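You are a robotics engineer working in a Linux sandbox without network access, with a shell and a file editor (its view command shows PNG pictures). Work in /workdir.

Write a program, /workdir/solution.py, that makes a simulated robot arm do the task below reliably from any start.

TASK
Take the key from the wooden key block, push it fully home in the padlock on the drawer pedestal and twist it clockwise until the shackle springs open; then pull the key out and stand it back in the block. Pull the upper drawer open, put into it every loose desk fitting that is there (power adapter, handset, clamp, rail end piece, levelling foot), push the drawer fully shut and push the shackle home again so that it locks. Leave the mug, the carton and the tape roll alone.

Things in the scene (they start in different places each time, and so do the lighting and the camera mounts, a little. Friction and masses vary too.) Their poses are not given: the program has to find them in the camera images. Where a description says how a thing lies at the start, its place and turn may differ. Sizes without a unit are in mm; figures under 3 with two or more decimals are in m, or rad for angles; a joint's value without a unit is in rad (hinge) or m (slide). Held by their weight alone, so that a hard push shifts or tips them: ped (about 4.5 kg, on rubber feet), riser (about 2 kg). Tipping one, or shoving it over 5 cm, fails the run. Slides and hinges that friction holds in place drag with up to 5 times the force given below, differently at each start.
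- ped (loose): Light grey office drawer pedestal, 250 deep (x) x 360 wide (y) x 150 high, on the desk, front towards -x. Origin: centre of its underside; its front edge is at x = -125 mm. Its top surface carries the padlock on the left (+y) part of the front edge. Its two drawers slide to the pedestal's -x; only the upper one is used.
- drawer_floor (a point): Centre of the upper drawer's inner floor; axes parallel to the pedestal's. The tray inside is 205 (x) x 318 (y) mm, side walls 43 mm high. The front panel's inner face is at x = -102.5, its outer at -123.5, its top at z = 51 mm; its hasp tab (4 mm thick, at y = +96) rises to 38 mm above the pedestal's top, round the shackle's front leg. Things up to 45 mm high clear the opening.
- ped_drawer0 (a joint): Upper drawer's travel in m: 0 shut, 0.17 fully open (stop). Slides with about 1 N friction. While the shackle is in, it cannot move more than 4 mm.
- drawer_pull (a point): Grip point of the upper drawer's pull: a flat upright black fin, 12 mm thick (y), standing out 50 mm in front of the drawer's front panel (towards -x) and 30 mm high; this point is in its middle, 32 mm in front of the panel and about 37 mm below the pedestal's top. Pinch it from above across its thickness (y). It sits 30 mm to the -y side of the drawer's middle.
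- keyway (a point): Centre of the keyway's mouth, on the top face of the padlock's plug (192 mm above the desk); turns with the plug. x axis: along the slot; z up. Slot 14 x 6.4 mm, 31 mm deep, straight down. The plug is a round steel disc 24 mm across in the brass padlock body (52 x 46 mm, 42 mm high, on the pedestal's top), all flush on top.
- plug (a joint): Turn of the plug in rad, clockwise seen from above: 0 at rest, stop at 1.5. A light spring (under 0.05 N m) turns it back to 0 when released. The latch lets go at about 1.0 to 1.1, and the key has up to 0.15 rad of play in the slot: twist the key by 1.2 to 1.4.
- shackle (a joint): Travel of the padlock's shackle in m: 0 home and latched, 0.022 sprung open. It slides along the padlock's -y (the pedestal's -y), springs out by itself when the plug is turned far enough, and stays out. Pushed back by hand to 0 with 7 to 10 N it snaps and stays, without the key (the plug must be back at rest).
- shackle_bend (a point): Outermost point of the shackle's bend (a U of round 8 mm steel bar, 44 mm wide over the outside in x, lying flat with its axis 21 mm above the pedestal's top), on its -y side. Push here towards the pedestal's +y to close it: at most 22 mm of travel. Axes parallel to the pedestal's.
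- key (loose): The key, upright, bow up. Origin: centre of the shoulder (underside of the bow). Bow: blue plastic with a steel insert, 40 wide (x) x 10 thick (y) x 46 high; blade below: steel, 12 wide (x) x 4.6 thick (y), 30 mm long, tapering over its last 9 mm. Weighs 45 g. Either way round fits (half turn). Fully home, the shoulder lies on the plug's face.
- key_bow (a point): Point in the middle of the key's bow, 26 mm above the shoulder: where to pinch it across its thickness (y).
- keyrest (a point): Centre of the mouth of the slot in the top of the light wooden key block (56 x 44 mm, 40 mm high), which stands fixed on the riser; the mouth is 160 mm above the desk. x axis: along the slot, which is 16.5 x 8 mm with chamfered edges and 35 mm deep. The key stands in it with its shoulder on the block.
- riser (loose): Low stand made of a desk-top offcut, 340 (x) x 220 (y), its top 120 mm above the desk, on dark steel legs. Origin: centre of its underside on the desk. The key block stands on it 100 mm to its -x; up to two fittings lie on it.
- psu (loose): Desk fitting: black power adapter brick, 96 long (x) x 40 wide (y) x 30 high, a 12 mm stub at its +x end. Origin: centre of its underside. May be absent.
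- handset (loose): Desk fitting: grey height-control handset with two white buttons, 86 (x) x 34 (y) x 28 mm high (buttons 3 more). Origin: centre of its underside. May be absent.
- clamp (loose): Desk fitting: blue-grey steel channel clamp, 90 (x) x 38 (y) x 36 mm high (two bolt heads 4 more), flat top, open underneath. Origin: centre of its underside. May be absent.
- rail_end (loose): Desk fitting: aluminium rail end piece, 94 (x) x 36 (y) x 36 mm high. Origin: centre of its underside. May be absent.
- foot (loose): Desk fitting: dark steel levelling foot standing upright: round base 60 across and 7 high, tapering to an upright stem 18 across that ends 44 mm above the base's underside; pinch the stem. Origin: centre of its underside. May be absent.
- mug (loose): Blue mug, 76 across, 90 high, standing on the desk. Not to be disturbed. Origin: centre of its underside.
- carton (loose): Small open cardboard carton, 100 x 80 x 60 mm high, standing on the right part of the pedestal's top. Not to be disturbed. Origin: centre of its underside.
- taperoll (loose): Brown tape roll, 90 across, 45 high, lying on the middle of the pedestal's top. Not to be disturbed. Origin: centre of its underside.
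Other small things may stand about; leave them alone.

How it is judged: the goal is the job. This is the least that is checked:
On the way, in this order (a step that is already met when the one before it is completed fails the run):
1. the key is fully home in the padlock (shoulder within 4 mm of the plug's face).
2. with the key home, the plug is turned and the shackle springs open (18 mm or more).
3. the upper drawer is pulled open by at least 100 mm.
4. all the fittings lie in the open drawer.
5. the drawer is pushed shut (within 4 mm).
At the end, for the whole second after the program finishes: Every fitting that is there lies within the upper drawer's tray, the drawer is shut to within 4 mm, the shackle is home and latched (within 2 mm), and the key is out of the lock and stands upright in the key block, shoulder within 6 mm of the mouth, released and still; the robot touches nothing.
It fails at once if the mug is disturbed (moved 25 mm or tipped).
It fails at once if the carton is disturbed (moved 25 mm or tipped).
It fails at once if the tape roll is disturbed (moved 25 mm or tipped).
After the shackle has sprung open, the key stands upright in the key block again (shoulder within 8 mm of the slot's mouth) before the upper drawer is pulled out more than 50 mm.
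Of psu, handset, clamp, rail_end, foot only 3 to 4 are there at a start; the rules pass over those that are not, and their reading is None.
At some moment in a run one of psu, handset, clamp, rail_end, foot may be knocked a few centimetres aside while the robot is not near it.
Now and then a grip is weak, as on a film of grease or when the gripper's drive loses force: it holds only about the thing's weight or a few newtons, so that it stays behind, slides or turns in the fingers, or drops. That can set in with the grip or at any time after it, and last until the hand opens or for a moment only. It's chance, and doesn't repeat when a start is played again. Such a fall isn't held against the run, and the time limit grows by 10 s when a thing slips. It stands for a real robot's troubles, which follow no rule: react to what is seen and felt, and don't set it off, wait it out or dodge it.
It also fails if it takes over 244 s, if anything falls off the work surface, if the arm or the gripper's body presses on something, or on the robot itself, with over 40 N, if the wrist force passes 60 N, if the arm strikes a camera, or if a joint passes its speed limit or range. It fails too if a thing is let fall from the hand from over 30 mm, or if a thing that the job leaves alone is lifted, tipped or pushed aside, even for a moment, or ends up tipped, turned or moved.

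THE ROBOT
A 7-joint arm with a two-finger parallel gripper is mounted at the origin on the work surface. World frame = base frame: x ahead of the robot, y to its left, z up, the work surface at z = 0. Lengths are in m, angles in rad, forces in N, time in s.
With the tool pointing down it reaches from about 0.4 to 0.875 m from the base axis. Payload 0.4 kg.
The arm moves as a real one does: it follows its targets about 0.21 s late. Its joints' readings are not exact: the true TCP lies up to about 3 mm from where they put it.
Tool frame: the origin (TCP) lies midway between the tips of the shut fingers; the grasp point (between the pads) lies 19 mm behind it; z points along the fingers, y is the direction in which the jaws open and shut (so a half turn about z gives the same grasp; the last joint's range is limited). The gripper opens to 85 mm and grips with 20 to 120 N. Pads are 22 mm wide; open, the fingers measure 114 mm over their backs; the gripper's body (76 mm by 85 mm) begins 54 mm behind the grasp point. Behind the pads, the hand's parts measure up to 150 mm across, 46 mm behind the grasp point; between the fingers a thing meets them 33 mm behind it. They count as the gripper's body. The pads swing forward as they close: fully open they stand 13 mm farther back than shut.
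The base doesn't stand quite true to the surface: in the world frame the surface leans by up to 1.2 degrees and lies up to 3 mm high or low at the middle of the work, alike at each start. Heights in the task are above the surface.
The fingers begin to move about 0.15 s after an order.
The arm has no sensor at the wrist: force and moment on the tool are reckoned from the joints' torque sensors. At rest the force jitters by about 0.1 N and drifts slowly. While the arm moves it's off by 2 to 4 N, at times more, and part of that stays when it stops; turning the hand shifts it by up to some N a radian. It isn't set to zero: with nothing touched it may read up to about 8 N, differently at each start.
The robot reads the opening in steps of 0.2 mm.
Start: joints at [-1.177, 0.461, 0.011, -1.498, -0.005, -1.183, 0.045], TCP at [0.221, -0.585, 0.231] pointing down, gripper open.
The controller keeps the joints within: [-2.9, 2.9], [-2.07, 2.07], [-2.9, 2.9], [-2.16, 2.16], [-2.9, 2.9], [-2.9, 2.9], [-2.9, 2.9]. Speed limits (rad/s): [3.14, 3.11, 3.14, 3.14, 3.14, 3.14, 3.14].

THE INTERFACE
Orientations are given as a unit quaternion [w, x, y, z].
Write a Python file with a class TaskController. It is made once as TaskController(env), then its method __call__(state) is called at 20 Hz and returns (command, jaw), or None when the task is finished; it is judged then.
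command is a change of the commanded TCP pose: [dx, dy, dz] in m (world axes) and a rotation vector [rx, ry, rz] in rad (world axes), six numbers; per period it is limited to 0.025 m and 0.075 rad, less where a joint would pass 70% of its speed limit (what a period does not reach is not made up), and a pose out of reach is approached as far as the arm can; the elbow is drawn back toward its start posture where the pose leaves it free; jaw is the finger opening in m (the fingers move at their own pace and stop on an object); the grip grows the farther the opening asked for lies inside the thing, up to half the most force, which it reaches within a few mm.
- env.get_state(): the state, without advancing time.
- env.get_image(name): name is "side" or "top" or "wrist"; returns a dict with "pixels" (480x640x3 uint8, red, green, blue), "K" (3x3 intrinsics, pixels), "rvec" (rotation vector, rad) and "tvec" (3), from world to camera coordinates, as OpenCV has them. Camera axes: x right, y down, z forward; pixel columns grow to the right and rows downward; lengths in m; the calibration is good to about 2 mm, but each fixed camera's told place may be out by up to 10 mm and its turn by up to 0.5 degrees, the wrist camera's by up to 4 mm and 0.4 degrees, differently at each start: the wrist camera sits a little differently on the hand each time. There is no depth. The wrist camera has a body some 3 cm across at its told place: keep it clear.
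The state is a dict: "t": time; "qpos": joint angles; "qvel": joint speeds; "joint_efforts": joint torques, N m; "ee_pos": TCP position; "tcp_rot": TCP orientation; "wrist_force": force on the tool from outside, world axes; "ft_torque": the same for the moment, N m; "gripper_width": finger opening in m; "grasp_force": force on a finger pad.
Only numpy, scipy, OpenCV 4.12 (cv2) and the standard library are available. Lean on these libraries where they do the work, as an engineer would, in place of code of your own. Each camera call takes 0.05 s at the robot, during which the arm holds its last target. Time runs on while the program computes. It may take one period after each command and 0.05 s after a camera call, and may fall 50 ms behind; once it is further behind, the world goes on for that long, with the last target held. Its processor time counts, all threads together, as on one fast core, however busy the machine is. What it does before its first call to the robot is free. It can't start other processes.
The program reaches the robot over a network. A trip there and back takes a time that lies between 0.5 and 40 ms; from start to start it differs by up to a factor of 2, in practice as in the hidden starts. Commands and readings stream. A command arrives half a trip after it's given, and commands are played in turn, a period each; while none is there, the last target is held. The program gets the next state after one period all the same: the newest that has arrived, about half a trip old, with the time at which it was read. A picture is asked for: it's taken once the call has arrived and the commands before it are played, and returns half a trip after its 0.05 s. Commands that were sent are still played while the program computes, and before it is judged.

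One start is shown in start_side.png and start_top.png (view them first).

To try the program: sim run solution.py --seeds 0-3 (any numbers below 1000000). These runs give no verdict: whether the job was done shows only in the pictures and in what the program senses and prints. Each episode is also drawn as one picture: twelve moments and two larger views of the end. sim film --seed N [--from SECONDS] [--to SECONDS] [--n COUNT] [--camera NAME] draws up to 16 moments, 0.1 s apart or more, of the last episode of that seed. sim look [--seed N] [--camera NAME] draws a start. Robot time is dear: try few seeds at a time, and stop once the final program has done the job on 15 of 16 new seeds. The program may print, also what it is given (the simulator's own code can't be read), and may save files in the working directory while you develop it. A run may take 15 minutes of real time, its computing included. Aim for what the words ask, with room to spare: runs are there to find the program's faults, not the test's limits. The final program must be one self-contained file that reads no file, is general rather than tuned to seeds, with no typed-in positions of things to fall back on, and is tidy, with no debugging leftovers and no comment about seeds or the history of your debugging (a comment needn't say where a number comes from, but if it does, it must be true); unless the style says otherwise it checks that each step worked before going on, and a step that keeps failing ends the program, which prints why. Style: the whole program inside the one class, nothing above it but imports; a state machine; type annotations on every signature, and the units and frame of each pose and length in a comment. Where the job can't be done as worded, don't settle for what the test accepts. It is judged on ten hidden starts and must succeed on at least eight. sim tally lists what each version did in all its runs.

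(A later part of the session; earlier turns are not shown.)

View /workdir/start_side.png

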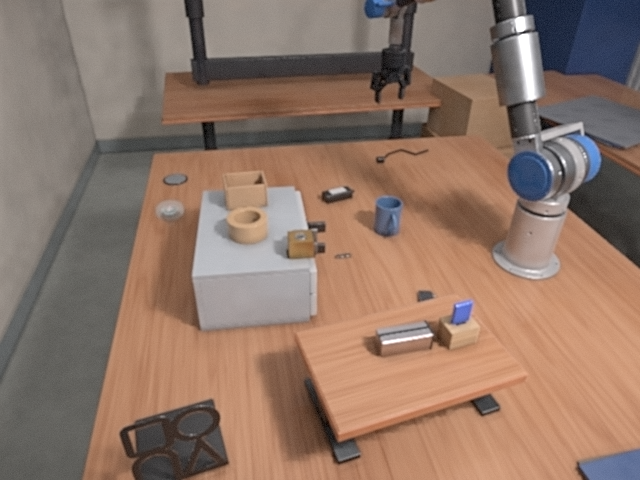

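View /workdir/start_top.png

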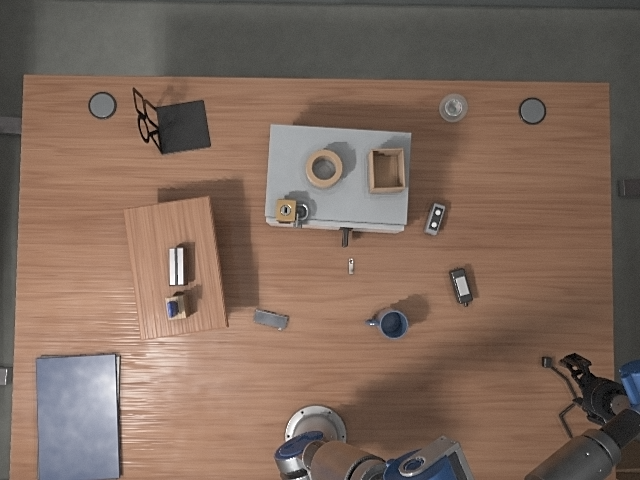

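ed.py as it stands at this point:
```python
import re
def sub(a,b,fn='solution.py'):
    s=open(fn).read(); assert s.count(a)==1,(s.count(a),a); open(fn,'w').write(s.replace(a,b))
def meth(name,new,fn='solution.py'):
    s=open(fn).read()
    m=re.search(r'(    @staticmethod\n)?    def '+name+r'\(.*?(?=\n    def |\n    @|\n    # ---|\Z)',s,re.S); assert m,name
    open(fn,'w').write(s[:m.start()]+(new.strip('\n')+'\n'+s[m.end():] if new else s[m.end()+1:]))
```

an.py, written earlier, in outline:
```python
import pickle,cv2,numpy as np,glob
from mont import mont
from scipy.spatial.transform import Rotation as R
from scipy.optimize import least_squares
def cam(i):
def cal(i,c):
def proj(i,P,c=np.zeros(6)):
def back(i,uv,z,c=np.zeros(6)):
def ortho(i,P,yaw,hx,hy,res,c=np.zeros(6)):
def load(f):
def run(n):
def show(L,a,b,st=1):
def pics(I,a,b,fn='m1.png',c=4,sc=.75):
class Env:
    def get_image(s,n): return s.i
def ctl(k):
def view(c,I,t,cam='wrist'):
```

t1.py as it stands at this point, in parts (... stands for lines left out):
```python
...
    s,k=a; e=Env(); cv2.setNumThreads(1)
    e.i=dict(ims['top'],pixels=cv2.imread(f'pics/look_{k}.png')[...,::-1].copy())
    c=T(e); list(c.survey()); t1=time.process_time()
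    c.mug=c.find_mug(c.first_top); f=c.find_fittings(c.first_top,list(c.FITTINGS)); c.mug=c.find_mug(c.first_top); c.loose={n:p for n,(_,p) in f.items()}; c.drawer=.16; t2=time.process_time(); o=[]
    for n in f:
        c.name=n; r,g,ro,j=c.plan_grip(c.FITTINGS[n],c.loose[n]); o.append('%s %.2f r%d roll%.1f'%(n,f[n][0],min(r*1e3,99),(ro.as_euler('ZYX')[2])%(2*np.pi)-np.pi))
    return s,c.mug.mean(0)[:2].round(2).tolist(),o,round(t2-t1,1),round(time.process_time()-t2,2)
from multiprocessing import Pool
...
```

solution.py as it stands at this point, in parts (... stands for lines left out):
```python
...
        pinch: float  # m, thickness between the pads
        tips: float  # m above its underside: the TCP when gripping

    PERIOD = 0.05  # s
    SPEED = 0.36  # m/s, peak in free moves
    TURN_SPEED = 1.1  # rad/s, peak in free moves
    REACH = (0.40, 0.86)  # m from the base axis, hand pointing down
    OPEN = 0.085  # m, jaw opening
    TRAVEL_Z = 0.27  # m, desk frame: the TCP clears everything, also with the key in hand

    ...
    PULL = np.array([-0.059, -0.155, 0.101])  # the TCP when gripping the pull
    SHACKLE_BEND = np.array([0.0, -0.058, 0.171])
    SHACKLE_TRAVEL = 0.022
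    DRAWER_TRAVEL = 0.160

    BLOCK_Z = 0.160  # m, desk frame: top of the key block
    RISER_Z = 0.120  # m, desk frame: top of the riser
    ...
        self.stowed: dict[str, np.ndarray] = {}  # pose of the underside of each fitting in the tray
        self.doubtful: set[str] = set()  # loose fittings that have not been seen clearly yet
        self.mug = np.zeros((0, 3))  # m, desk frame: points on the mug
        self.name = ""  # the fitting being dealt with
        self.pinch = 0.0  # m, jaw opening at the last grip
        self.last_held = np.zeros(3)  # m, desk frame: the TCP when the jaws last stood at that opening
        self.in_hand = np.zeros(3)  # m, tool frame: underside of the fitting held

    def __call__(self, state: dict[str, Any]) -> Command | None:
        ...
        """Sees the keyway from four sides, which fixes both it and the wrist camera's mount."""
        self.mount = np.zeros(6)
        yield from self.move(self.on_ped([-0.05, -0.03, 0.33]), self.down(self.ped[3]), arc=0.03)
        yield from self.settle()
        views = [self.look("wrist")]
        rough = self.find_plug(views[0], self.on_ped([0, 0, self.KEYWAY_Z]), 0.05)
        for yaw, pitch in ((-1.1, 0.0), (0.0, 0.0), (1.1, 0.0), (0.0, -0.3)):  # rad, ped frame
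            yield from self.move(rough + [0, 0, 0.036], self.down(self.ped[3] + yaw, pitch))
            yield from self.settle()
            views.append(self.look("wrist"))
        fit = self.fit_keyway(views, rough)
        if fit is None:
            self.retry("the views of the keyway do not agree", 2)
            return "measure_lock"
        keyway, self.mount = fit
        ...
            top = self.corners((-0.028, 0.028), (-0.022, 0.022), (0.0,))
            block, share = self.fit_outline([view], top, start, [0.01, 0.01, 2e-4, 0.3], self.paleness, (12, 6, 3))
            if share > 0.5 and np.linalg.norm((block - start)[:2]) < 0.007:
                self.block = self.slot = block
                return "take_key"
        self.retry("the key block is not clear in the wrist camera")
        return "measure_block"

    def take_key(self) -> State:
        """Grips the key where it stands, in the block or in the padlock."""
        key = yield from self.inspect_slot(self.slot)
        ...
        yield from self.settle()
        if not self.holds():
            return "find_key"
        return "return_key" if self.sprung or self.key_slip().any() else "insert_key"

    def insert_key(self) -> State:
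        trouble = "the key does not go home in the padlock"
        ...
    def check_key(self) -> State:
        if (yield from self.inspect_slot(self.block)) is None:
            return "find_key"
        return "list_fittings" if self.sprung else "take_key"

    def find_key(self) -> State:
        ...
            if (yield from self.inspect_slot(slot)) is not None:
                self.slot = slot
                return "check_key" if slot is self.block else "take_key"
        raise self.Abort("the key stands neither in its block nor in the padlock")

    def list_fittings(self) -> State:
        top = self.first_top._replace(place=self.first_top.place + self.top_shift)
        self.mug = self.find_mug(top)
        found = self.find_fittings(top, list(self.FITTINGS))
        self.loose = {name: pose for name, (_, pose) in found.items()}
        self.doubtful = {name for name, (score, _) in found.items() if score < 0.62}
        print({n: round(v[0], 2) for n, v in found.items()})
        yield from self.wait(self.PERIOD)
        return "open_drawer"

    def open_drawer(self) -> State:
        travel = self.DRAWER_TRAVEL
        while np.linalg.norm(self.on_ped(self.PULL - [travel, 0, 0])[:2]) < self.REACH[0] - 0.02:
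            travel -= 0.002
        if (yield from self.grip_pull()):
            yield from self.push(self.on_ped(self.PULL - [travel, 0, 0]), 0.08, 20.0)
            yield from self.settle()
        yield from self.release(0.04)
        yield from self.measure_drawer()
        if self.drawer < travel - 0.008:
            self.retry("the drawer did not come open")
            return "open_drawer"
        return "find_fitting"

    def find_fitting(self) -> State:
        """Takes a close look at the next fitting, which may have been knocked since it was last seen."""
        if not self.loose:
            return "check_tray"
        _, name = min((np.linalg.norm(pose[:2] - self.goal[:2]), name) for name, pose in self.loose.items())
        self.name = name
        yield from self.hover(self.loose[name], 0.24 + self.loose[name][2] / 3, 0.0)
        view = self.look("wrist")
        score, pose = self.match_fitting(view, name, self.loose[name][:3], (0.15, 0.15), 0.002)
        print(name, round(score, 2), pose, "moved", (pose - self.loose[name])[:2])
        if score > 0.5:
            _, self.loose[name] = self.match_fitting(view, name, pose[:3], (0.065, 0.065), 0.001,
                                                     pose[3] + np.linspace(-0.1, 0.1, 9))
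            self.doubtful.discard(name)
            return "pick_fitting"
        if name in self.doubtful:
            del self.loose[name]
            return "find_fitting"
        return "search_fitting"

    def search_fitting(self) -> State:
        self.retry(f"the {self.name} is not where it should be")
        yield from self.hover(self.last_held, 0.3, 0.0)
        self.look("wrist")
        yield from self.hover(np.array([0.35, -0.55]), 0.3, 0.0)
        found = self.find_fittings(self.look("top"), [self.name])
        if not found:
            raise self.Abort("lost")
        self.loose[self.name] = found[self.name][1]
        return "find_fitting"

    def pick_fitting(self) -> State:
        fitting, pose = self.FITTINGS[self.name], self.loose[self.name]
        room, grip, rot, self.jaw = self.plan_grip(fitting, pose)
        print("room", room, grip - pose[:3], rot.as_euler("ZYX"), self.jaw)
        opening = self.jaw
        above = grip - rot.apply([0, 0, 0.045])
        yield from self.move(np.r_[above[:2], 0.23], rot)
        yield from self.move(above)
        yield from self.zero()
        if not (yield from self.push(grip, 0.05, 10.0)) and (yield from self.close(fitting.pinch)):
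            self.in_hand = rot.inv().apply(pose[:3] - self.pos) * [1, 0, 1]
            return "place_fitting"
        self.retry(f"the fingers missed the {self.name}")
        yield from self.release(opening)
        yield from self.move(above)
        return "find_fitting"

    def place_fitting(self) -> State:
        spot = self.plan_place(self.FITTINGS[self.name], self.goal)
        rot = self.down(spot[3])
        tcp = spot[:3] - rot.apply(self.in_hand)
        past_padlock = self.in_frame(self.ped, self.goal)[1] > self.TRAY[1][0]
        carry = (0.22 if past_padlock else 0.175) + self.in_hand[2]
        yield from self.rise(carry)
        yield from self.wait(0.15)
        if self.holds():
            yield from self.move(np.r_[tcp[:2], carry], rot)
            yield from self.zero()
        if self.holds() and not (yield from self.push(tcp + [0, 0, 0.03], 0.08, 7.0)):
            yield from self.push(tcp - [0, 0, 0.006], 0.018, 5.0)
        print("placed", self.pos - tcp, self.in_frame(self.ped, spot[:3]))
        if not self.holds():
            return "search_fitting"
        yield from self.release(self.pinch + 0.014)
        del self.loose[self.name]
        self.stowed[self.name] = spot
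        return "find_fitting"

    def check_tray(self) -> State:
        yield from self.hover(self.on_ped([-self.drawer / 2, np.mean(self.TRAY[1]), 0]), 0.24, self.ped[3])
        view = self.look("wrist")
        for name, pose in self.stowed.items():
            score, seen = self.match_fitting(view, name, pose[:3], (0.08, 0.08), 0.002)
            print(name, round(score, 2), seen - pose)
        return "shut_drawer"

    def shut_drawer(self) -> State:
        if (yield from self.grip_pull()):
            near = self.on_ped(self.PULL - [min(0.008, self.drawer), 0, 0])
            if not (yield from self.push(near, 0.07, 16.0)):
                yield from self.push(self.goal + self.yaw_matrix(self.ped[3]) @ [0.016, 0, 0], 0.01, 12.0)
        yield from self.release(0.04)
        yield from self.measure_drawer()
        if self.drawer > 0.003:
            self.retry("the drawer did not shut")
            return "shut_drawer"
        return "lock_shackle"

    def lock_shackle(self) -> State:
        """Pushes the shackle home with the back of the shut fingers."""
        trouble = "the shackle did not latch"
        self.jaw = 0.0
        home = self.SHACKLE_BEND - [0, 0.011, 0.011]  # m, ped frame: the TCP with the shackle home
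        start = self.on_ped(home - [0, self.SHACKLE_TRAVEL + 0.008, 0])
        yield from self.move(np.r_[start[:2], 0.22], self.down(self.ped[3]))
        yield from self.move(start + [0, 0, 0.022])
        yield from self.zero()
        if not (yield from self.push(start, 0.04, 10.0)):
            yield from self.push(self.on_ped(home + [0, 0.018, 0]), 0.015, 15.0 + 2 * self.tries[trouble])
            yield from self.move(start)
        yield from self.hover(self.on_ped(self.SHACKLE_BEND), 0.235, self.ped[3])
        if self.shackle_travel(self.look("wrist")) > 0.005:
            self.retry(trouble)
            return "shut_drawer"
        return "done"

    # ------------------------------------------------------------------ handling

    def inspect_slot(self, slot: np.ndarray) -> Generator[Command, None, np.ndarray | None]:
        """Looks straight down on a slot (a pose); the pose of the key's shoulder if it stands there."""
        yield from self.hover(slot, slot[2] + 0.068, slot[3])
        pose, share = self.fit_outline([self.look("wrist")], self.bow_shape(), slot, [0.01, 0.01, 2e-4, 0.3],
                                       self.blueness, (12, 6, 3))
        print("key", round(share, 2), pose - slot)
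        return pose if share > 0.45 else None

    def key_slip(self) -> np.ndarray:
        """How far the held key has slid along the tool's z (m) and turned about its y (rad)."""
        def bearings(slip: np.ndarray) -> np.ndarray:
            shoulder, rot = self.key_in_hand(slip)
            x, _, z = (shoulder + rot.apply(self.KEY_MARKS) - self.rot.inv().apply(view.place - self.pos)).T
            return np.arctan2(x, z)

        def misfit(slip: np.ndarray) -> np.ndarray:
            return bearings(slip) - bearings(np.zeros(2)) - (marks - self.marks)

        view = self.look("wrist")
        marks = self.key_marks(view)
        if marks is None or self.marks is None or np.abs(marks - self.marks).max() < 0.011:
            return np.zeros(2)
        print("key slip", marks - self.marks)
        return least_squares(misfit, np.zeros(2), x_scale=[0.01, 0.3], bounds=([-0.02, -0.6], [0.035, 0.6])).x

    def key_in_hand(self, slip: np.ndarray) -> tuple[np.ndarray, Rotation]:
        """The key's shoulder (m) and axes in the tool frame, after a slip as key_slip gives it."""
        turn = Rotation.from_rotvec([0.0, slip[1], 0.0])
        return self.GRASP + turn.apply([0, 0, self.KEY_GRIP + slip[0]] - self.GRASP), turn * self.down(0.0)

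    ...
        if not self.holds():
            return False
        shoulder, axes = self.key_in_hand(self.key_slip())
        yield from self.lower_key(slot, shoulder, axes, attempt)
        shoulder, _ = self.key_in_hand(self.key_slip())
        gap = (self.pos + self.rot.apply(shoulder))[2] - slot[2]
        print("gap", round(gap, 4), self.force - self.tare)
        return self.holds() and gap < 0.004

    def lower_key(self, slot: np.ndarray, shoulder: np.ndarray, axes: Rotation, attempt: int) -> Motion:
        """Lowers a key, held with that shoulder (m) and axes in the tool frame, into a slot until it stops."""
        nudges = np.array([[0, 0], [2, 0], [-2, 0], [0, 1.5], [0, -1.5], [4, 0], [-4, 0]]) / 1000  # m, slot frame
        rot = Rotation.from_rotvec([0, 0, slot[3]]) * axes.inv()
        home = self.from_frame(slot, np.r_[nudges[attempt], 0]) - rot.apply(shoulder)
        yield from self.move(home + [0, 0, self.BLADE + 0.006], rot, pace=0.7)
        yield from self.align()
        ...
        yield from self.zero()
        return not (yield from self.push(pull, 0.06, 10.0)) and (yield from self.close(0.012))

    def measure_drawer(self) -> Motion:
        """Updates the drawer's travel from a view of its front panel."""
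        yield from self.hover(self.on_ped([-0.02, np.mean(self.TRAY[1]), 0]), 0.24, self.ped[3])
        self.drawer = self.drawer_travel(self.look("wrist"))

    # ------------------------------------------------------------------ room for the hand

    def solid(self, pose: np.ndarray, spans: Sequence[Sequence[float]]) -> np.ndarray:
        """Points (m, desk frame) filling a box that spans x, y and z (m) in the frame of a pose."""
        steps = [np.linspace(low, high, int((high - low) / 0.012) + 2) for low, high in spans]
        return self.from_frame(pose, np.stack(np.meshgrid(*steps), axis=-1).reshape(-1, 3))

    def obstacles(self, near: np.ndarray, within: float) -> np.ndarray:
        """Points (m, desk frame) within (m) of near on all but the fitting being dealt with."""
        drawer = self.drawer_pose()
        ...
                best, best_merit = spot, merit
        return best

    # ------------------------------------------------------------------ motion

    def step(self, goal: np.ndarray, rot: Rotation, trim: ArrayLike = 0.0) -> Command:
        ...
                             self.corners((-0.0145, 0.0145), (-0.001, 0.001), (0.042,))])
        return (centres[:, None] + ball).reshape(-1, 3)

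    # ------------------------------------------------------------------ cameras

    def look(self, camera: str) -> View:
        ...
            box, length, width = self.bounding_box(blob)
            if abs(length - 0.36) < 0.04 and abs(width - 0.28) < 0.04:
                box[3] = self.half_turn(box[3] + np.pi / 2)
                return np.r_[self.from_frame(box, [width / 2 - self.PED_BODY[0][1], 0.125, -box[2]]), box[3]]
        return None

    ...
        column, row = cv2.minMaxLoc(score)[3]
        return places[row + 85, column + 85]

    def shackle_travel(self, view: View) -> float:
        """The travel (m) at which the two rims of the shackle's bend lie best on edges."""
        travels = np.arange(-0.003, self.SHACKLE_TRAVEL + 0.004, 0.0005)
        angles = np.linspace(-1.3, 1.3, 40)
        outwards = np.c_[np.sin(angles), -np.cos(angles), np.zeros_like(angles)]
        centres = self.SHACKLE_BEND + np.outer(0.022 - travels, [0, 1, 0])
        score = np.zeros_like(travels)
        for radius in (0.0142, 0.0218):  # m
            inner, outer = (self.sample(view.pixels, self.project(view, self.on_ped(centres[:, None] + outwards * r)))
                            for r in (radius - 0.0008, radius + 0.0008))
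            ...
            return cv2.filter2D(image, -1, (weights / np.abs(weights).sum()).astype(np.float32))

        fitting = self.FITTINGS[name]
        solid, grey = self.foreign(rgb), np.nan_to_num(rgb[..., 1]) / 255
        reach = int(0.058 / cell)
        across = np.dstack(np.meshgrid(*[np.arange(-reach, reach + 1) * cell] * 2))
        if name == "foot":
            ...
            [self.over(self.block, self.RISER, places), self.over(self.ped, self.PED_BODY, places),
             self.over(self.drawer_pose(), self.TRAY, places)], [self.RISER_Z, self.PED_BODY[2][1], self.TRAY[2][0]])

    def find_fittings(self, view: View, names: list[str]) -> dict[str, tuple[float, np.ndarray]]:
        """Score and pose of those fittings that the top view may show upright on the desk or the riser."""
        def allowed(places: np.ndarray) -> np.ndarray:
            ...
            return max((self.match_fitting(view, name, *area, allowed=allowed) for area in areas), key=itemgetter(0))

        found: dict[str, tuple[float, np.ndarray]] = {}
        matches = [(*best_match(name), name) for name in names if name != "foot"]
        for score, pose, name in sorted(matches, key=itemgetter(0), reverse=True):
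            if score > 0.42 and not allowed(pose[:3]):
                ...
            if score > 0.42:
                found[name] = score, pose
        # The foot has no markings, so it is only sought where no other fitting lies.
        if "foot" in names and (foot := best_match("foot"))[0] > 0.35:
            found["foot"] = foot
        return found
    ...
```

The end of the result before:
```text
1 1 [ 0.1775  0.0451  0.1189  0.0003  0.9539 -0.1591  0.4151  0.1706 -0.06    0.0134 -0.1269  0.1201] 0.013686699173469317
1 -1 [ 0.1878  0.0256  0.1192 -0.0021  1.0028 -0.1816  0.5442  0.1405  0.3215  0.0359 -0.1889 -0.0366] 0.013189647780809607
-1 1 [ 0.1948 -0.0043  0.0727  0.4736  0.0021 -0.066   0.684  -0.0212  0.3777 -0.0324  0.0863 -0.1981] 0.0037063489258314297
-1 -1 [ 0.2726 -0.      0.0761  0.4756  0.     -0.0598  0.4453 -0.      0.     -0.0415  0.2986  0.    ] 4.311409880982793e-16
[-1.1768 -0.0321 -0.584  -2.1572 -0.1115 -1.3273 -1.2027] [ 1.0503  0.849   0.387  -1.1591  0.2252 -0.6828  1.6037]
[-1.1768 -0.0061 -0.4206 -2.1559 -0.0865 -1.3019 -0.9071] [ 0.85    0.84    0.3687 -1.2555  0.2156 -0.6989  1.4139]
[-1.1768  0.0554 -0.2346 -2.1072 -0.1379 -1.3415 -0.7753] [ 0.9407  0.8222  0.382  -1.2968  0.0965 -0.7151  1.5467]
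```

```bash
cd /workdir; cp solution.py v2.py; cat > e5.py <<'E'
from ed import *
sub('''    PERIOD = 0.05''','''    class Hand(NamedTuple):
        tcp: np.ndarray  # m, desk frame
        rot: Rotation  # tool frame to desk frame
        opening: float  # m
        cost: float = 0.0  # m of room that a plainer hand pose may have less and still be preferred

    PERIOD = 0.05''')
sub('''    OPEN = 0.085''','''    SHOULDER = np.array([0.0, 0.0, 0.279])  # m, desk frame
    STRETCH = (0.44, 0.90)  # m, least and greatest distance from the shoulder to the wrist
    HAND_LENGTH = 0.299  # m, from the wrist to the TCP
    OPEN = 0.085''')
sub('''    PULL = np''','''    FIN = ((-0.079, -0.028), (-0.161, -0.149), (0.03, 0.128))  # the two drawers' pulls
    PULL = np''')
sub('''    DRAWER_TRAVEL = 0.160
''','''    DRAWER_TRAVEL = (0.135, 0.160)  # least to put fittings in, and wanted
    PULL_PITCH = 0.12  # rad: leaning the hand outwards keeps the elbow off its limit at the open drawer
''')
sub('''        self.name = ""''','''        self.clutter: list[np.ndarray] = []  # m, desk frame: points on each other thing to be left alone
        self.name = ""''')
sub('''        self.in_hand = ''','''        self.put_pitch = 0.0  # rad, the hand's pitch at which the fitting held can be put down
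        self.in_hand = ''')
sub('''                self.block = self.slot = block
                return "take_key"''','''                self.block = self.slot = block
                return "list_fittings"''')
meth('list_fittings','')
sub('''    def take_key(''','''    def list_fittings(self) -> State:
        """Sorts all that the first top view shows into fittings, the mug and clutter."""
        top = self.first_top._replace(place=self.first_top.place + self.top_shift)
        self.mug = self.find_mug(top)
        found = self.find_fittings(top)
        self.loose = {name: pose for name, (_, pose) in found.items()}
        self.doubtful = {name for name, (score, _) in found.items() if score < 0.65}
        self.clutter = [np.vstack([blob[::4], blob[::4] + [0, 0, 0.015]]) for blob in self.strays(top, self.ped[2])]
        print({n: round(v[0], 2) for n, v in found.items()}, len(self.clutter))
        yield from self.wait(self.PERIOD)
        return "take_key"

    def take_key(''')
sub('return "list_fittings" if self.sprung','return "open_drawer" if self.sprung')
sub('''        yield from self.settle()
        self.sprung = self.shackle_travel(self.look("wrist")) > 0.015
        yield from self.move(self.goal, self.down(self.keyway[3]), pace=0.9)
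        yield from self.settle()
''','''        yield from self.settle()
        twisted = self.look("wrist")
        yield from self.move(self.goal, self.down(self.keyway[3]), pace=0.9)
        yield from self.settle()
        self.sprung = self.shackle_travel([twisted, self.look("wrist")]) > 0.015
''')
sub('self.shackle_travel(self.look("wrist")) > 0.005','self.shackle_travel([self.look("wrist")]) > 0.005')
sub('def shackle_travel(self, view: View)','def shackle_travel(self, views: list[View])')
sub('for radius in (0.0142, 0.0218):','for view, radius in product(views, (0.0142, 0.0218)):')
sub('np.linspace(-1.3, 1.3, 40)','np.linspace(-1.0, 1.0, 40)')
sub('''        raise self.Abort("the key stands neither in its block nor in the padlock")
''','''        return "rescue_key"

    def rescue_key(self) -> State:
        """Takes a key that lies flat by its edges, hand leaning, and leans the other way to stand it in its block."""
        spot = yield from self.find_stray(self.last_held)
        if spot is None:
            raise self.Abort("the key has fallen where it cannot be seen")
        yield from self.hover(spot, 0.24, 0.0)
        pose = self.fit_lying(self.look("wrist"), self.lying_key(), spot)
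        if pose is None or not (yield from self.grip_leaning(pose, 0.040)):
            return "find_key"
        to_tool = self.rot.inv()
        shoulder = to_tool.apply(self.from_frame(pose, [0.022, 0, 0.005]) - self.pos) * [1, 0, 1]
        axes = to_tool * Rotation.from_euler("ZYZ", [pose[3], -np.pi / 2, np.pi / 2])
        rots = [Rotation.from_rotvec([0, 0, self.block[3] + turn]) * axes.inv() for turn in (0, np.pi)]
        _, hand = self.roomiest([self.Hand(self.block[:3] - rot.apply(shoulder), rot, 0.06) for rot in rots])
        yield from self.swing(hand)
        self.slot = self.block
        for attempt in range(5):
            if not self.holds():
                break
            yield from self.lower_key(self.block, shoulder, hand.rot, attempt)
            if self.pos[2] < hand.tcp[2] + 0.01:
                yield from self.release(hand.opening)
                break
            yield from self.rise(hand.tcp[2] + self.BLADE + 0.006)
        else:
            raise self.Abort("the fallen key does not go back into its block")
        return "check_key"
''')
s=open('solution.py').read()
a=s.index('    def open_drawer'); b=s.index('    def lock_shackle')
s=s[:a]+'''    def open_drawer(self) -> State:
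        travel = self.plan_travel()
        if (yield from self.grip_pull()):
            yield from self.push(self.on_ped(self.PULL - [travel, 0, 0]), 0.08, 20.0)
            yield from self.settle()
        yield from self.release(0.04)
        yield from self.measure_drawer()
        if self.drawer < travel - 0.008:
            self.retry("the drawer did not come open")
            return "open_drawer"
        return "choose_fitting"

    def choose_fitting(self) -> State:
        yield from self.rise(0.23)
        if not self.loose:
            return "check_tray"
        _, self.name = min((np.linalg.norm(pose[:2] - self.goal[:2]), name) for name, pose in self.loose.items())
        return "find_fitting"

    def find_fitting(self) -> State:
        """Takes a close look at the fitting, which may have been knocked or have fallen since it was last seen."""
        name, spot = self.name, self.loose[self.name][:3]
        yield from self.hover(spot, 0.24 + spot[2] / 3, 0.0)
        pose, upright = self.locate_fitting(self.look("wrist"), name, spot)
        if name in self.doubtful and not upright:
            del self.loose[name]
            return "choose_fitting"
        if pose is None:
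            return "search_fitting"
        self.doubtful.discard(name)
        self.loose[name] = pose
        if np.linalg.norm(pose[:2] - spot[:2]) > (0.1 if upright else 0.03):
            self.retry(f"the {name} is seen too much from the side", 5)
            return "find_fitting"
        if name == "foot" and not upright:
            return "pick_toppled_foot"
        if self.over(self.drawer_pose(), self.TRAY, pose[:3]) and self.room_beside(pose) > -0.004:
            self.stowed[name] = self.loose.pop(name)
            return "choose_fitting"
        return "pick_fitting"

    def search_fitting(self) -> State:
        """Seeks a lost fitting with the top camera, if need be under the drawer."""
        self.retry(f"the {self.name} is not where it was expected")
        spot = yield from self.find_stray(self.loose[self.name])
        if spot is not None:
            self.loose[self.name] = np.r_[spot, 0.0]
            return "find_fitting"
        if self.drawer < 0.05:
            raise self.Abort(f"the {self.name} has fallen where it cannot be seen")
        return "shut_drawer"

    def pick_fitting(self) -> State:
        fitting, pose = self.FITTINGS[self.name], self.loose[self.name]
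        room, hand = self.plan_grip(fitting, pose)
        print("room", round(room, 3), hand.tcp - pose[:3], hand.rot.as_euler("ZYX"))
        if room < 0.001:
            if self.drawer < 0.05:
                raise self.Abort(f"there is no room for the hand at the {self.name}")
            self.retry(f"the open drawer leaves no room at the {self.name}", 2)
            return "shut_drawer"
        above = yield from self.approach(hand, 0.045)
        if (yield from self.push(hand.tcp, 0.04, 7.0)):
            yield from self.rise(self.goal[2] + 0.004)
        # A leaning hand tips the fitting up on one edge as it grips, so it rises meanwhile.
        lift = 0.001 + 0.035 * abs(hand.rot.apply([0, 1, 0])[2])
        if (yield from self.close(fitting.pinch, lift)):
            self.in_hand = np.array([hand.rot.inv().apply(pose[:3] - hand.tcp)[0], 0, hand.tcp[2] - pose[2]])
            self.put_pitch = 0.0
            return "place_fitting" if self.drawer > 0.05 else "set_aside"
        self.retry(f"the fingers missed the {self.name}")
        yield from self.release(hand.opening)
        yield from self.move(above)
        return "find_fitting"

    def pick_toppled_foot(self) -> State:
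        """On its side the foot is too high for the drawer, so it is stood up again first."""
        self.retry("the foot lies on its side")
        return "set_aside" if (yield from self.grip_leaning(self.loose["foot"], 0.018)) else "find_fitting"

    def set_aside(self) -> State:
        """Puts the fitting held on a free part of the riser, to be taken afresh."""
        spots = self.from_frame(self.block, self.corners((0.09, 0.14, 0.19), (-0.06, 0.0, 0.06), (-0.02,)))
        _, hand = self.roomiest([self.Hand(spot, self.down(self.block[3] + yaw, self.put_pitch), self.pinch + 0.02,
                                           -min(0.03, self.room_beside(np.r_[spot, self.block[3] + yaw])))
                                 for spot, yaw in product(spots, (0.0, 1.5, -1.5) if self.put_pitch else (0.0,))])
        yield from self.swing(hand)
        yield from self.zero()
        if not (yield from self.put_down(hand.tcp + [0, 0, 0.04], 0.065)):
            return "lose_fitting"
        self.loose[self.name] = np.r_[hand.tcp[:2], self.ground(hand.tcp), 0.0]
        return "find_fitting" if self.drawer > 0.05 else "open_drawer"

    def place_fitting(self) -> State:
        spot = self.plan_place(self.FITTINGS[self.name], self.goal)
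        rot = self.down(spot[3])
        tcp = spot[:3] - rot.apply(self.in_hand)
        past_padlock = self.in_frame(self.ped, self.goal)[1] > self.TRAY[1][0]
        carry = (0.22 if past_padlock else 0.175) + self.in_hand[2]
        yield from self.move(self.goal - self.goal_rot.apply([0, 0, carry - self.goal[2]]))
        yield from self.wait(0.15)
        if self.holds():
            yield from self.move(np.r_[tcp[:2], carry], rot)
            yield from self.zero()
        if not (yield from self.put_down(tcp + [0, 0, 0.03], 0.04)):
            return "lose_fitting"
        print("placed", self.pos - tcp, self.in_frame(self.ped, spot[:3]))
        del self.loose[self.name]
        self.stowed[self.name] = spot
        return "choose_fitting"

    def lose_fitting(self) -> State:
        """Expects a fitting that has left the fingers below where they last held it."""
        self.retry(f"the {self.name} slipped away", 4)
        self.loose[self.name] = np.r_[self.last_held[:2], self.ground(self.last_held), 0.0]
        yield from self.rise(0.23)
        return "find_fitting"

    def check_tray(self) -> State:
        """Checks that every fitting lies in the tray where it was put."""
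        if len(self.stowed) < 3:
            raise self.Abort(f"only {len(self.stowed)} fittings were found")
        yield from self.hover(self.on_ped([-self.drawer / 2 + 0.02, np.mean(self.TRAY[1]), 0]), 0.26, self.ped[3])
        view = self.look("wrist")
        for name, pose in self.stowed.items():
            length, width, face, _, _ = self.FITTINGS[name]
            rgb, _ = self.plan(view, pose + [0, 0, face, 0], (0.4 * length, 0.35 * width), 0.001)
            print(name, self.foreign(rgb).mean(), end=" ")
            if self.foreign(rgb).mean() < 0.7:
                self.retry(f"the {name} does not lie where it was put")
                self.name, self.loose[name] = name, self.stowed.pop(name)
                return "find_fitting"
        return "shut_drawer"

    def shut_drawer(self) -> State:
        """Shuts the drawer: for good, or to get at a fitting that lies under or against it."""
        if (yield from self.grip_pull()):
            near = self.on_ped(self.PULL - [min(0.008, self.drawer), 0, 0])
            if not (yield from self.push(near, 0.07, 16.0)):
                yield from self.push(self.goal + self.yaw_matrix(self.ped[3]) @ [0.016, 0, 0], 0.01, 12.0)
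        yield from self.release(0.04)
        yield from self.measure_drawer()
        if self.drawer > 0.003:
            self.retry("the drawer did not shut")
            return "shut_drawer"
        if self.loose:
            self.loose[self.name][2] = self.ground(self.loose[self.name][:3])
            return "find_fitting"
        return "lock_shackle"

'''+s[b:]
a=s.index('    def obstacles'); b=s.index('    # ------------------------------------------------------------------ motion')
s=s[:a]+'''    def things(self) -> list[np.ndarray]:
        """Points (m, desk frame) on each known thing, except the riser and the fitting being dealt with."""
        drawer = self.drawer_pose()
        (front, back), (right, left), heights = self.TRAY
        walls = [((front, back), (right - 0.007, right), heights), ((front, back), (left, left + 0.007), heights),
                 ((front - 0.005, front), (right, left), heights)]
        parts = [self.mug, *self.clutter, self.solid(self.ped, self.PED_BODY), self.solid(self.ped, self.PADLOCK),
                 *[self.solid(drawer, spans) for spans in (self.PANEL, self.HASP, self.FIN, *walls)],
                 self.solid(self.ped, (*self.FIN[:2], (0.03, 0.06))),
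                 self.solid(self.block, ((-0.02, 0.02), (-0.005, 0.005), (0.0, 0.046))),
                 self.solid(self.block, ((-0.028, 0.028), (-0.022, 0.022), (-0.04, 0.0)))]
        for name, pose in (self.loose | self.stowed).items():
            length, width, face, _, _ = self.FITTINGS[name]
            if name != self.name:
                parts.append(self.solid(pose, ((-length / 2, length / 2), (-width / 2, width / 2), (0, face))))
                parts.append(self.solid(pose, ((-0.009, 0.009), (-0.009, 0.009), (0, 0.044))))
        return parts

    def obstacles(self, near: np.ndarray, within: float) -> np.ndarray:
        """Points (m, desk frame) to keep clear of, within (m) of a hand at near (m, desk frame)."""
        riser = [self.solid(self.block, self.RISER)] if near[2] < self.RISER_Z - 0.01 else []
        points = np.vstack(self.things() + riser)
        return points[(np.linalg.norm(points[:, :2] - near[:2], axis=1) < within) & (points[:, 2] > near[2] - 0.025)]

    def reachable(self, tcp: np.ndarray, rot: Rotation) -> bool:
        """Whether the arm holds the hand at tcp (m, desk frame) with its elbow in range and its wrist bent."""
        fingers = rot.apply([0, 0, 1])
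        arm = tcp - self.HAND_LENGTH * fingers - self.SHOULDER
        stretch, bearing = np.linalg.norm(arm), np.arctan2(arm[1], arm[0])
        if not self.STRETCH[0] < stretch < self.STRETCH[1]:
            return False
        dip = np.arccos(stretch / 0.92) - np.arcsin(arm[2] / stretch)  # of the forearm; 0.92 m is the straight arm
        return bool(fingers @ Rotation.from_euler("ZY", [bearing, dip]).apply([1, 0, 0]) < np.cos(0.25))

    @staticmethod
    def room(points: np.ndarray, hand: Hand) -> float:
        """Least distance (m; negative inside) of points (m, desk frame) from the hand and its camera."""
        x, y, z = ((points - hand.tcp) @ hand.rot.as_matrix()).T
        depths = [0.0, 0.015, 0.04, 0.05, 0.095, 0.112, 0.125]  # m behind the TCP
        half_y = np.r_[hand.opening / 2 + np.array([0.008, 0.012, 0.016, 0.033]), 0.07, 0.07, 0.045]
        body = np.max([np.abs(x) - np.interp(-z, [0.03, 0.04, 0.068, 0.073], [0.012, 0.02, 0.02, 0.04]),
                       np.abs(y) - np.interp(-z, depths, half_y), z], axis=0)
        camera = np.max([np.abs(x - 0.065) - 0.032, np.abs(y) - 0.026, np.abs(z + 0.15) - 0.025], axis=0)
        return float(np.minimum(body, camera).min(initial=1.0))

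    def room_beside(self, pose: np.ndarray, points: np.ndarray | None = None) -> float:
        """Least level distance (m) from the fitting being dealt with, at a pose, to points (m, desk frame)."""
        if points is None:
            points = self.obstacles(pose[:3], 0.12)
        length, width = self.FITTINGS[self.name][:2]
        return float((np.abs(self.in_frame(pose, points)[:, :2]) - [length / 2, width / 2]).max(axis=1).min(initial=1.0))

    def roomiest(self, hands: list[Hand]) -> tuple[float, Hand]:
        """The plainest of the hand poses that has room enough, and its room (m)."""
        hands = [hand for hand in hands if self.reachable(hand.tcp, hand.rot)]
        if not hands:
            raise self.Abort("a fallen thing lies out of reach")
        points = self.obstacles(hands[0].tcp, 0.26)
        rooms = [self.room(points, hand) for hand in hands]
        best = np.argmax([min(room, 0.01) - hand.cost - (room < 0.001) for room, hand in zip(rooms, hands)])
        return rooms[best], hands[best]

    def plan_grip(self, fitting: Fitting, pose: np.ndarray) -> tuple[float, Hand]:
        """A grip from above on a fitting at a pose, shifted or leaning if need be, and its room (m)."""
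        is_round = fitting.length == fitting.width
        yaws = np.linspace(-1.5, 1.5, 11) if is_round else [self.half_turn(pose[3])]
        shifts = [0.0] if is_round else [0.0, 0.012, -0.012, 0.024, -0.024]  # m along the fitting
        hands = []
        for yaw, shift, roll, gap in product(yaws, shifts, np.linspace(-0.3, 0.3, 7), (0.018, 0.012)):
            rot = self.down(yaw, 0.0, roll)
            pads = self.from_frame(pose, [shift, 0, fitting.tips + 0.012 + 0.015 * abs(roll)])
            hands.append(self.Hand(pads + rot.apply([0, 0, 0.012]), rot, fitting.pinch + gap + 0.02 * abs(roll),
                                   0.03 * abs(roll) + 0.12 * abs(shift) + 0.001 * abs(yaw) - 0.2 * gap))
        return self.roomiest(hands)

    def plan_place(self, fitting: Fitting, source: np.ndarray) -> np.ndarray:
        """Pose in the tray, on the side of source (m, desk frame), with room for the fitting and the fingers."""
        (front, _), (right, left), (floor, _) = self.TRAY
        points = self.obstacles(self.on_ped([front - self.drawer / 2, (right + left) / 2, floor]), 0.2)
        points = points[self.in_frame(self.ped, points)[:, 0] < 0.01]
        spots, merits = [], []
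        for y in np.arange(right + 0.035, left - 0.03, 0.004):
            overhang = self.PADLOCK if y > self.PADLOCK[1][0] - 0.03 else self.PED_BODY
            spot = np.r_[self.on_ped([(front - self.drawer + overhang[0][0]) / 2, y, floor]), self.ped[3]]
            hand = self.Hand(spot[:3] + [0, 0, fitting.tips], self.down(spot[3]), fitting.pinch + 0.014)
            room = min(self.room_beside(spot, points), self.room(points, hand), 0.009)
            spots.append(spot)
            merits.append(room - 0.005 * np.linalg.norm(spot[:2] - source[:2]))
        return spots[np.argmax(merits)]

    def plan_travel(self) -> float:
        """How far (m) to open the drawer: as far as wanted, short of the mug and within reach."""
        least, wanted = self.DRAWER_TRAVEL
        rim = self.mug[self.mug[:, 2] > self.PANEL[2][0]]
        for travel in np.arange(wanted, least, -0.002):
            if (self.reachable(self.on_ped(self.PULL - [travel, 0, 0]), self.down(self.ped[3], self.PULL_PITCH))
                    and not self.over(self.ped, ((self.PANEL[0][0] - travel, 0.0), self.PANEL[1]), rim, 0.012).any()):
                return float(travel)
        return least

'''+s[b:]
open('solution.py','w').write(s)
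sub('''        yield from self.lower_key(slot, shoulder, axes, attempt)''','''        yield from self.lower_key(slot, shoulder, Rotation.from_rotvec([0, 0, slot[3]]) * axes.inv(), attempt)''')
sub('''shoulder: np.ndarray, axes: Rotation, attempt: int) -> Motion:
        """Lowers a key, held with that shoulder (m) and axes in the tool frame, into a slot until it stops."""''','''shoulder: np.ndarray, rot: Rotation, attempt: int) -> Motion:
        """Lowers the key, its shoulder (m) given in the tool frame, into a slot (a pose) until it stops.

        rot is the hand's turn (desk frame) that holds the key upright. Each attempt aims a little differently.
        """''')
sub('''        rot = Rotation.from_rotvec([0, 0, slot[3]]) * axes.inv()
''','')
meth('grip_pull','''
    def approach(self, hand: Hand, short: float) -> Generator[Command, None, np.ndarray]:
        """Comes down to short (m) above a hand pose and returns where the TCP then is (m, desk frame)."""
        above = hand.tcp + [0, 0, short]
        yield from self.rise(0.23)
        self.jaw = hand.opening
        yield from self.move(np.r_[above[:2], max(0.23, self.goal[2] - 0.03)], hand.rot)
        yield from self.move(above)
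        yield from self.zero()
        return above

    def swing(self, hand: Hand) -> Motion:
        """Goes high above a hand pose by way of the upright hand, so that the last joint does not wind up."""
        high = np.r_[hand.tcp[:2], 0.3]
        yield from self.rise(high[2])
        yaw = (self.goal_rot.as_euler("ZYX")[0] + hand.rot.as_euler("ZYX")[0]) / 2
        middle = (self.goal + high) / 2
        middle[:2] *= max(1.0, 0.5 / np.linalg.norm(middle[:2]))
        yield from self.move(middle, self.down(yaw), pace=0.8)
        yield from self.move(high, hand.rot, pace=0.8)

    def grip_leaning(self, pose: np.ndarray, thickness: float) -> Check:
        """Grips a lying thing of that thickness (m) at a pose so that its x axis can be turned downwards."""
        hands = []
        bearing = np.arctan2(pose[1], pose[0])
        for lean, turns in product((0.8, 0.65, 0.5, 0.35, 0.2), (-1, 0, 1)):
            yaw = pose[3] + turns * np.pi
            if abs(yaw - bearing) < 2.2:
                tcp = self.from_frame(pose, [0.011 * np.cos(lean), 0, 0.011 * np.sin(lean)])  # a pad's corner is down
                hands.append(self.Hand(tcp, self.down(yaw, lean if turns else -lean), thickness + 0.016,
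                                       0.001 * abs(yaw) - 0.01 * lean))
        room, hand = self.roomiest(hands)
        print("leaning", room, hand.rot.as_euler("ZYX"), pose)
        if room < 0.001:
            raise self.Abort("there is no room for the hand at a fallen thing")
        pitch = hand.rot.as_euler("ZYX")[1]
        self.put_pitch = pitch - np.sign(pitch) * np.pi / 2
        yield from self.swing(hand)
        yield from self.approach(hand, 0.02)
        yield from self.align()
        yield from self.push(hand.tcp - [0, 0, 0.012], 0.012, 5.0)
        yield from self.rise(self.goal[2] + 0.003)
        yield from self.settle()
        if (yield from self.close(thickness)):
            return True
        yield from self.release(hand.opening)
        return False

    def put_down(self, above: np.ndarray, depth: float) -> Check:
        """Lowers the thing held, slowly for up to depth (m) below above (m, desk frame), and lets go.

        False if it has slipped away before that.
        """
        if self.holds() and not (yield from self.push(above, 0.08, 8.0)) or self.holds() and not (yield from self.rests()):
            yield from self.push(above - [0, 0, depth], 0.018, 5.0)
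        if not self.holds():
            return False
        yield from self.release(self.pinch + 0.014)
        return True

    def grip_pull(self) -> Check:
        pull = self.on_ped(self.PULL - [self.drawer, 0, 0])
        yield from self.approach(self.Hand(pull, self.down(self.ped[3], self.PULL_PITCH), 0.04), 0.04)
        return not (yield from self.push(pull, 0.06, 10.0)) and (yield from self.close(0.012))
''')
sub('''        if self.holds() and not (yield from self.push(above, 0.08, 8.0)) or self.holds() and not (yield from self.rests()):
''','''        if self.holds() and (yield from self.push(above, 0.08, 8.0)):
            yield from self.rise(self.goal[2] + 0.005)
            yield from self.settle()
        if self.holds():
''')
meth('measure_drawer','''
    def measure_drawer(self) -> Motion:
        """Updates the drawer's travel, and the places of what lies in it, from a view of its front panel."""
        yield from self.hover(self.on_ped([-0.02, np.mean(self.TRAY[1]), 0]), 0.24, self.ped[3])
        before = self.drawer_pose()
        self.drawer = self.drawer_travel(self.look("wrist"))
        for pose in self.stowed.values():
            pose += self.drawer_pose() - before
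''')
meth('close','''
    def close(self, thickness: float, lift: float = 0.0) -> Check:
        """Grips slowly while rising by lift (m); True if a thing of about that thickness (m) is between the pads."""
        count = 6 + int(lift / 0.001)
        for self.jaw in np.linspace(min(self.jaw, thickness + 0.008), thickness - 0.004, count):
            yield self.step(self.goal + [0, 0, lift / count], self.goal_rot)
        self.jaw = 0.0
        yield from self.settle()
        self.pinch, self.last_held = self.width, self.pos
        return abs(self.width - thickness) < 0.35 * thickness
''')
sub('[width / 2 - self.PED_BODY[0][1], 0.125, -box[2]]','[width / 2 - 0.227, 0.125, -box[2]]')
sub('''        solid, grey = self.foreign(rgb), np.nan_to_num(rgb[..., 1]) / 255
''','''        solid = self.foreign(rgb)
        grey = np.nan_to_num(rgb[..., 0] / 255 - (name == "clamp") * 1.5 * np.maximum(self.coolness(rgb), 0))
''')
sub('def find_fittings(self, view: View, names: list[str])','def find_fittings(self, view: View)')
sub('for name in names if name != "foot"]','for name in self.FITTINGS if name != "foot"]')
sub('if "foot" in names and (foot','if (foot')
sub('''    # ------------------------------------------------------------------ room for''','''    def find_stray(self, near: np.ndarray) -> Generator[Command, None, np.ndarray | None]:
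        """Clears the top camera's view; the ground (m, desk frame) under the unknown thing closest to near."""
        side = -np.sign(near[1])
        yield from self.hover(np.array([0.55, 0.15 * side]), 0.3, 0.0)
        yield from self.hover(np.array([0.38, 0.5 * side]), 0.3, 0.0)
        view = self.look("top")
        spots = []
        for level in self.ped[2] + np.array([self.RISER_Z, self.TRAY[2][0], 0.0]):
            for blob in self.strays(view, level):
                box, length, width = self.bounding_box(blob)
                print("stray", box, length, width)
                if 0.035 < length < 0.14 and width > 0.018 and abs(self.ground(box[:3]) - level) < 0.01:
                    spots.append((np.linalg.norm(box[:2] - near[:2]) - level / 2, np.r_[box[:2], level]))
        distance, spot = min(spots, key=itemgetter(0), default=(np.inf, None))
        return spot if distance < 0.3 else None

    # ------------------------------------------------------------------ room for''')
sub('''    # ------------------------------------------------------------------ cameras''','''    def lying_key(self) -> list[np.ndarray]:
        """Convex parts (m) of the key lying flat: origin on the ground under the bow, x along the blade."""
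        return [self.corners((-0.024, 0.022), (-0.0195, 0.0195), (0.006,)),
                self.corners((0.022, 0.05), (-0.006, 0.006), (0.006,))]

    def foot_shape(self, toppled: bool) -> list[np.ndarray]:
        """Convex parts (m, own frame) of the foot; toppled, its origin is under the stem and x points to the base."""
        angles = np.linspace(0, 2 * np.pi, 24, endpoint=False)
        rings = np.array([np.c_[radius * np.cos(angles), radius * np.sin(angles), np.full(24, z)]
                          for radius, z in ((0.03, 0.0), (0.03, 0.007), (0.009, 0.018), (0.009, 0.044))])
        if toppled:
            rings = (rings - [0, 0, 0.034]) @ Rotation.from_euler("y", -2.087).as_matrix().T + [0, 0, 0.013]
        return [np.vstack(rings[:3]), np.vstack(rings[2:])]

    # ------------------------------------------------------------------ cameras''')
sub('''    def over(''','''    def locate_fitting(self, view: View, name: str, spot: np.ndarray) -> tuple[np.ndarray | None, bool]:
        """Pose of a fitting that lies near spot (m, desk frame) on the same ground, and whether it is upright."""
        def allowed(places: np.ndarray) -> np.ndarray:
            return np.abs(self.ground(places) - spot[2]) < 0.01

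        length, width, face, _, _ = self.FITTINGS[name]
        score, pose = self.match_fitting(view, name, spot, (0.15, 0.15), 0.002, allowed=allowed)
        print(name, round(score, 2), pose, "moved", (pose[:3] - spot)[:2])
        if score > (0.72 if name == "foot" else 0.55):
            yaws = pose[3] + np.linspace(-0.1, 0.1, 9)
            pose = self.match_fitting(view, name, pose[:3], (0.065, 0.065), 0.001, yaws)[1]
            if name != "foot" or self.fit_outline([view], self.foot_shape(False)[0], pose, [0.01, 0.01, 1e-4, 1e-3],
                                                  self.coolness, (6, 4))[1] > 0.45:
                return pose, True
        if name == "foot":
            return self.fit_lying(view, self.foot_shape(True), spot), False
        side = (width + face) / 2
        return self.fit_lying(view, [self.corners((-length / 2, length / 2), (-side / 2, side / 2), (0.01, side))], spot), False

    def stray_mask(self, view: View) -> np.ndarray:
        """1 at the pixels that show neither wood nor a known thing."""
        mask = self.foreign(view.pixels).round().astype(np.float32)
        for part in self.things():
            drawn = self.project(view, part)
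            if np.abs(drawn).max() < 5000:
                hull = cv2.convexHull(drawn.round().astype(np.int32))
                cv2.fillConvexPoly(mask, hull, 0)
                cv2.polylines(mask, [hull], True, 0, 5)
        return mask

    def strays(self, view: View, level: float) -> list[np.ndarray]:
        """Places (m, desk frame) of each unknown thing in the top view, were it lying at level (m, desk frame)."""
        _, places = self.desk_plan(view, level + 0.01, 0.003)
        radius = np.linalg.norm(places[..., :2], axis=2)
        mask = (self.sample(self.stray_mask(view), self.project(view, places)) > 0.5) & (radius < self.REACH[1])
        return self.blobs(cv2.morphologyEx(mask.astype(np.uint8), cv2.MORPH_OPEN, np.ones((3, 3))), places)

    def fit_lying(self, view: View, parts: list[np.ndarray], spot: np.ndarray) -> np.ndarray | None:
        """Pose at which convex parts (m, own frame) best cover an unknown patch near spot (m, desk frame)."""
        def draw(pose: np.ndarray) -> np.ndarray:
            image = np.zeros(mask.shape, np.uint8)
            for part in parts:
                drawn = (16 * self.project(view, self.from_frame(pose, part))).astype(np.int32)
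                cv2.fillConvexPoly(image, cv2.convexHull(drawn), 1, shift=4)
            return image

        def centre(image: np.ndarray) -> np.ndarray:
            moments = cv2.moments(image)
            ray = view.axes @ np.linalg.solve(view.matrix, [moments["m10"], moments["m01"], moments["m00"] + 1e-9])
            return view.place[:2] + ray[:2] * (spot[2] - view.place[2]) / ray[2]

        mask = cv2.morphologyEx(self.stray_mask(view).astype(np.uint8), cv2.MORPH_CLOSE, np.ones((3, 3)))
        _, labels, stats, _ = cv2.connectedComponentsWithStats(cv2.morphologyEx(mask, cv2.MORPH_OPEN, np.ones((5, 5))))
        sizes = stats[:, cv2.CC_STAT_AREA] / max(1, cv2.countNonZero(draw(np.r_[spot, 0.0])))
        best, best_overlap = None, 0.6
        for label in np.flatnonzero((sizes > 0.55) & (sizes < 1.7)):
            patch = (labels == label).astype(np.uint8)
            middle = centre(patch)
            for yaw in np.radians(np.arange(-180, 180, 3)):
                pose = np.r_[middle, spot[2], yaw]
                pose[:2] += middle - centre(draw(pose))
                image = draw(pose)
                overlap = cv2.countNonZero(image & patch) / cv2.countNonZero(image | patch)
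                if overlap > best_overlap and abs(self.ground(pose[:3]) - spot[2]) < 0.01:
                    best, best_overlap = pose, overlap
        print("lying", best, best_overlap)
        return best

    def over(''')
E
python3 e5.py; OMP_NUM_THREADS=1; cat > t4.py <<'E'
from an import *
for n in (72067,23073,83797,29467):
  L,I,k=run(n); c=ctl(k); c.drawer=0; c.top_shift=c.top_shift*0; c.first_top=view(c,I,0,'top'); c.top_shift[:2]=(c.ped-c.find_pedestal(c.first_top))[:2]
  list(c.list_fittings()); print('travel',c.plan_travel(),[b.mean(0).round(2)[:2] for b in c.clutter])
  c.shackle_travel([view(c,I,x[0]) for x in I if x[1]=='twist_key'])
  c.shackle_travel([view(c,I,x[0]) for x in I if x[1]=='insert_key'][-1:])
  o=c.fit_outline
  def f(*a):
        r=o(*a); print('share',r[1]); return r
  c.fit_outline=f
  for t,s,cam,i in I:
    if s=='find_fitting':
      v=view(c,I,t); c.name=min(c.loose,key=lambda m:np.linalg.norm(c.loose[m][:2]-v.place[:2])); c.locate_fitting(v,c.name,c.loose[c.name][:3])
      print('    others',[round(c.match_fitting(v,m,c.loose[c.name][:3],(.15,.15),.002)[0],2) for m in c.FITTINGS if m not in c.loose],[m for m in c.FITTINGS if m not in c.loose])
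E
python3 t4.py; sed -i 's/,list(c.FITTINGS))/)/; s/r,g,ro,j=c.plan_grip(c.FITTINGS\[n\],c.loose\[n\])/r,(g,ro,j,_)=c.plan_grip(c.FITTINGS[n],c.loose[n]) if f[n][0]>.5 else (0,(0,R.identity(),0,0))/' t1.py;  OMP_NUM_THREADS=1 python3 t1.py | grep -oE "(clamp [0-9.]+|[a-z_]+ 0\.[345][0-9])" | xargs
```

```text
{'handset': 0.82, 'clamp': 0.61, 'foot': 0.97}

Traceback (most recent call last):
  File "/workdir/e5.py", line 21, in <module>
    sub('''        self.in_hand = ''','''        self.put_pitch = 0.0  # rad, the hand's pitch at which the fitting held can be put down
    ~~~^^^^^^^^^^^^^^^^^^^^^^^^^^^^^^^^^^^^^^^^^^^^^^^^^^^^^^^^^^^^^^^^^^^^^^^^^^^^^^^^^^^^^^^^^^^^^^^^^^^^^^^^^^^^^^^^^^^^^^^^^^^^^^^^^
  File "/workdir/ed.py", line 3, in sub
    s=open(fn).read(); assert s.count(a)==1,(s.count(a),a); open(fn,'w').write(s.replace(a,b))
                              ^^^^^^^^^^^^^
AssertionError: (2, '        self.in_hand = ')
Traceback (most recent call last):
  File "/workdir/t4.py", line 4, in <module>
    list(c.list_fittings()); print('travel',c.plan_travel(),[b.mean(0).round(2)[:2] for b in c.clutter])
                                            ^^^^^^^^^^^^^
AttributeError: 'TaskController' object has no attribute 'plan_travel'. Did you mean: 'plan_place'?
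multiprocessing.pool.RemoteTraceback: 
"""
Traceback (most recent call last):
  File "/workdir/t1.py", line 9, in one
    c.mug=c.find_mug(c.first_top); f=c.find_fittings(c.first_top); c.mug=c.find_mug(c.first_top); c.loose={n:p for n,(_,p) in f.items()}; c.drawer=.16; t2=time.process_time(); o=[]
                                     ~~~~~~~~~~~~~~~^^^^^^^^^^^^^
TypeError: TaskController.find_fittings() missing 1 required positional argument: 'names'
"""

The above exception was the direct cause of the following exception:

Traceback (most recent call last):
  File "/workdir/t1.py", line 14, in <module>
    for r in Pool(4).map(one,list(enumerate(list(range(1,9))+list(range(11,35))))): print(*r)
             ~~~~~~~~~~~^^^^^^^^^^^^^^^^^^^^^^^^^^^^^^^^^^^^^^^^^^^^^^^^^^^^^^^^^^
TypeError: TaskController.find_fittings() missing 1 required positional argument: 'names'
```

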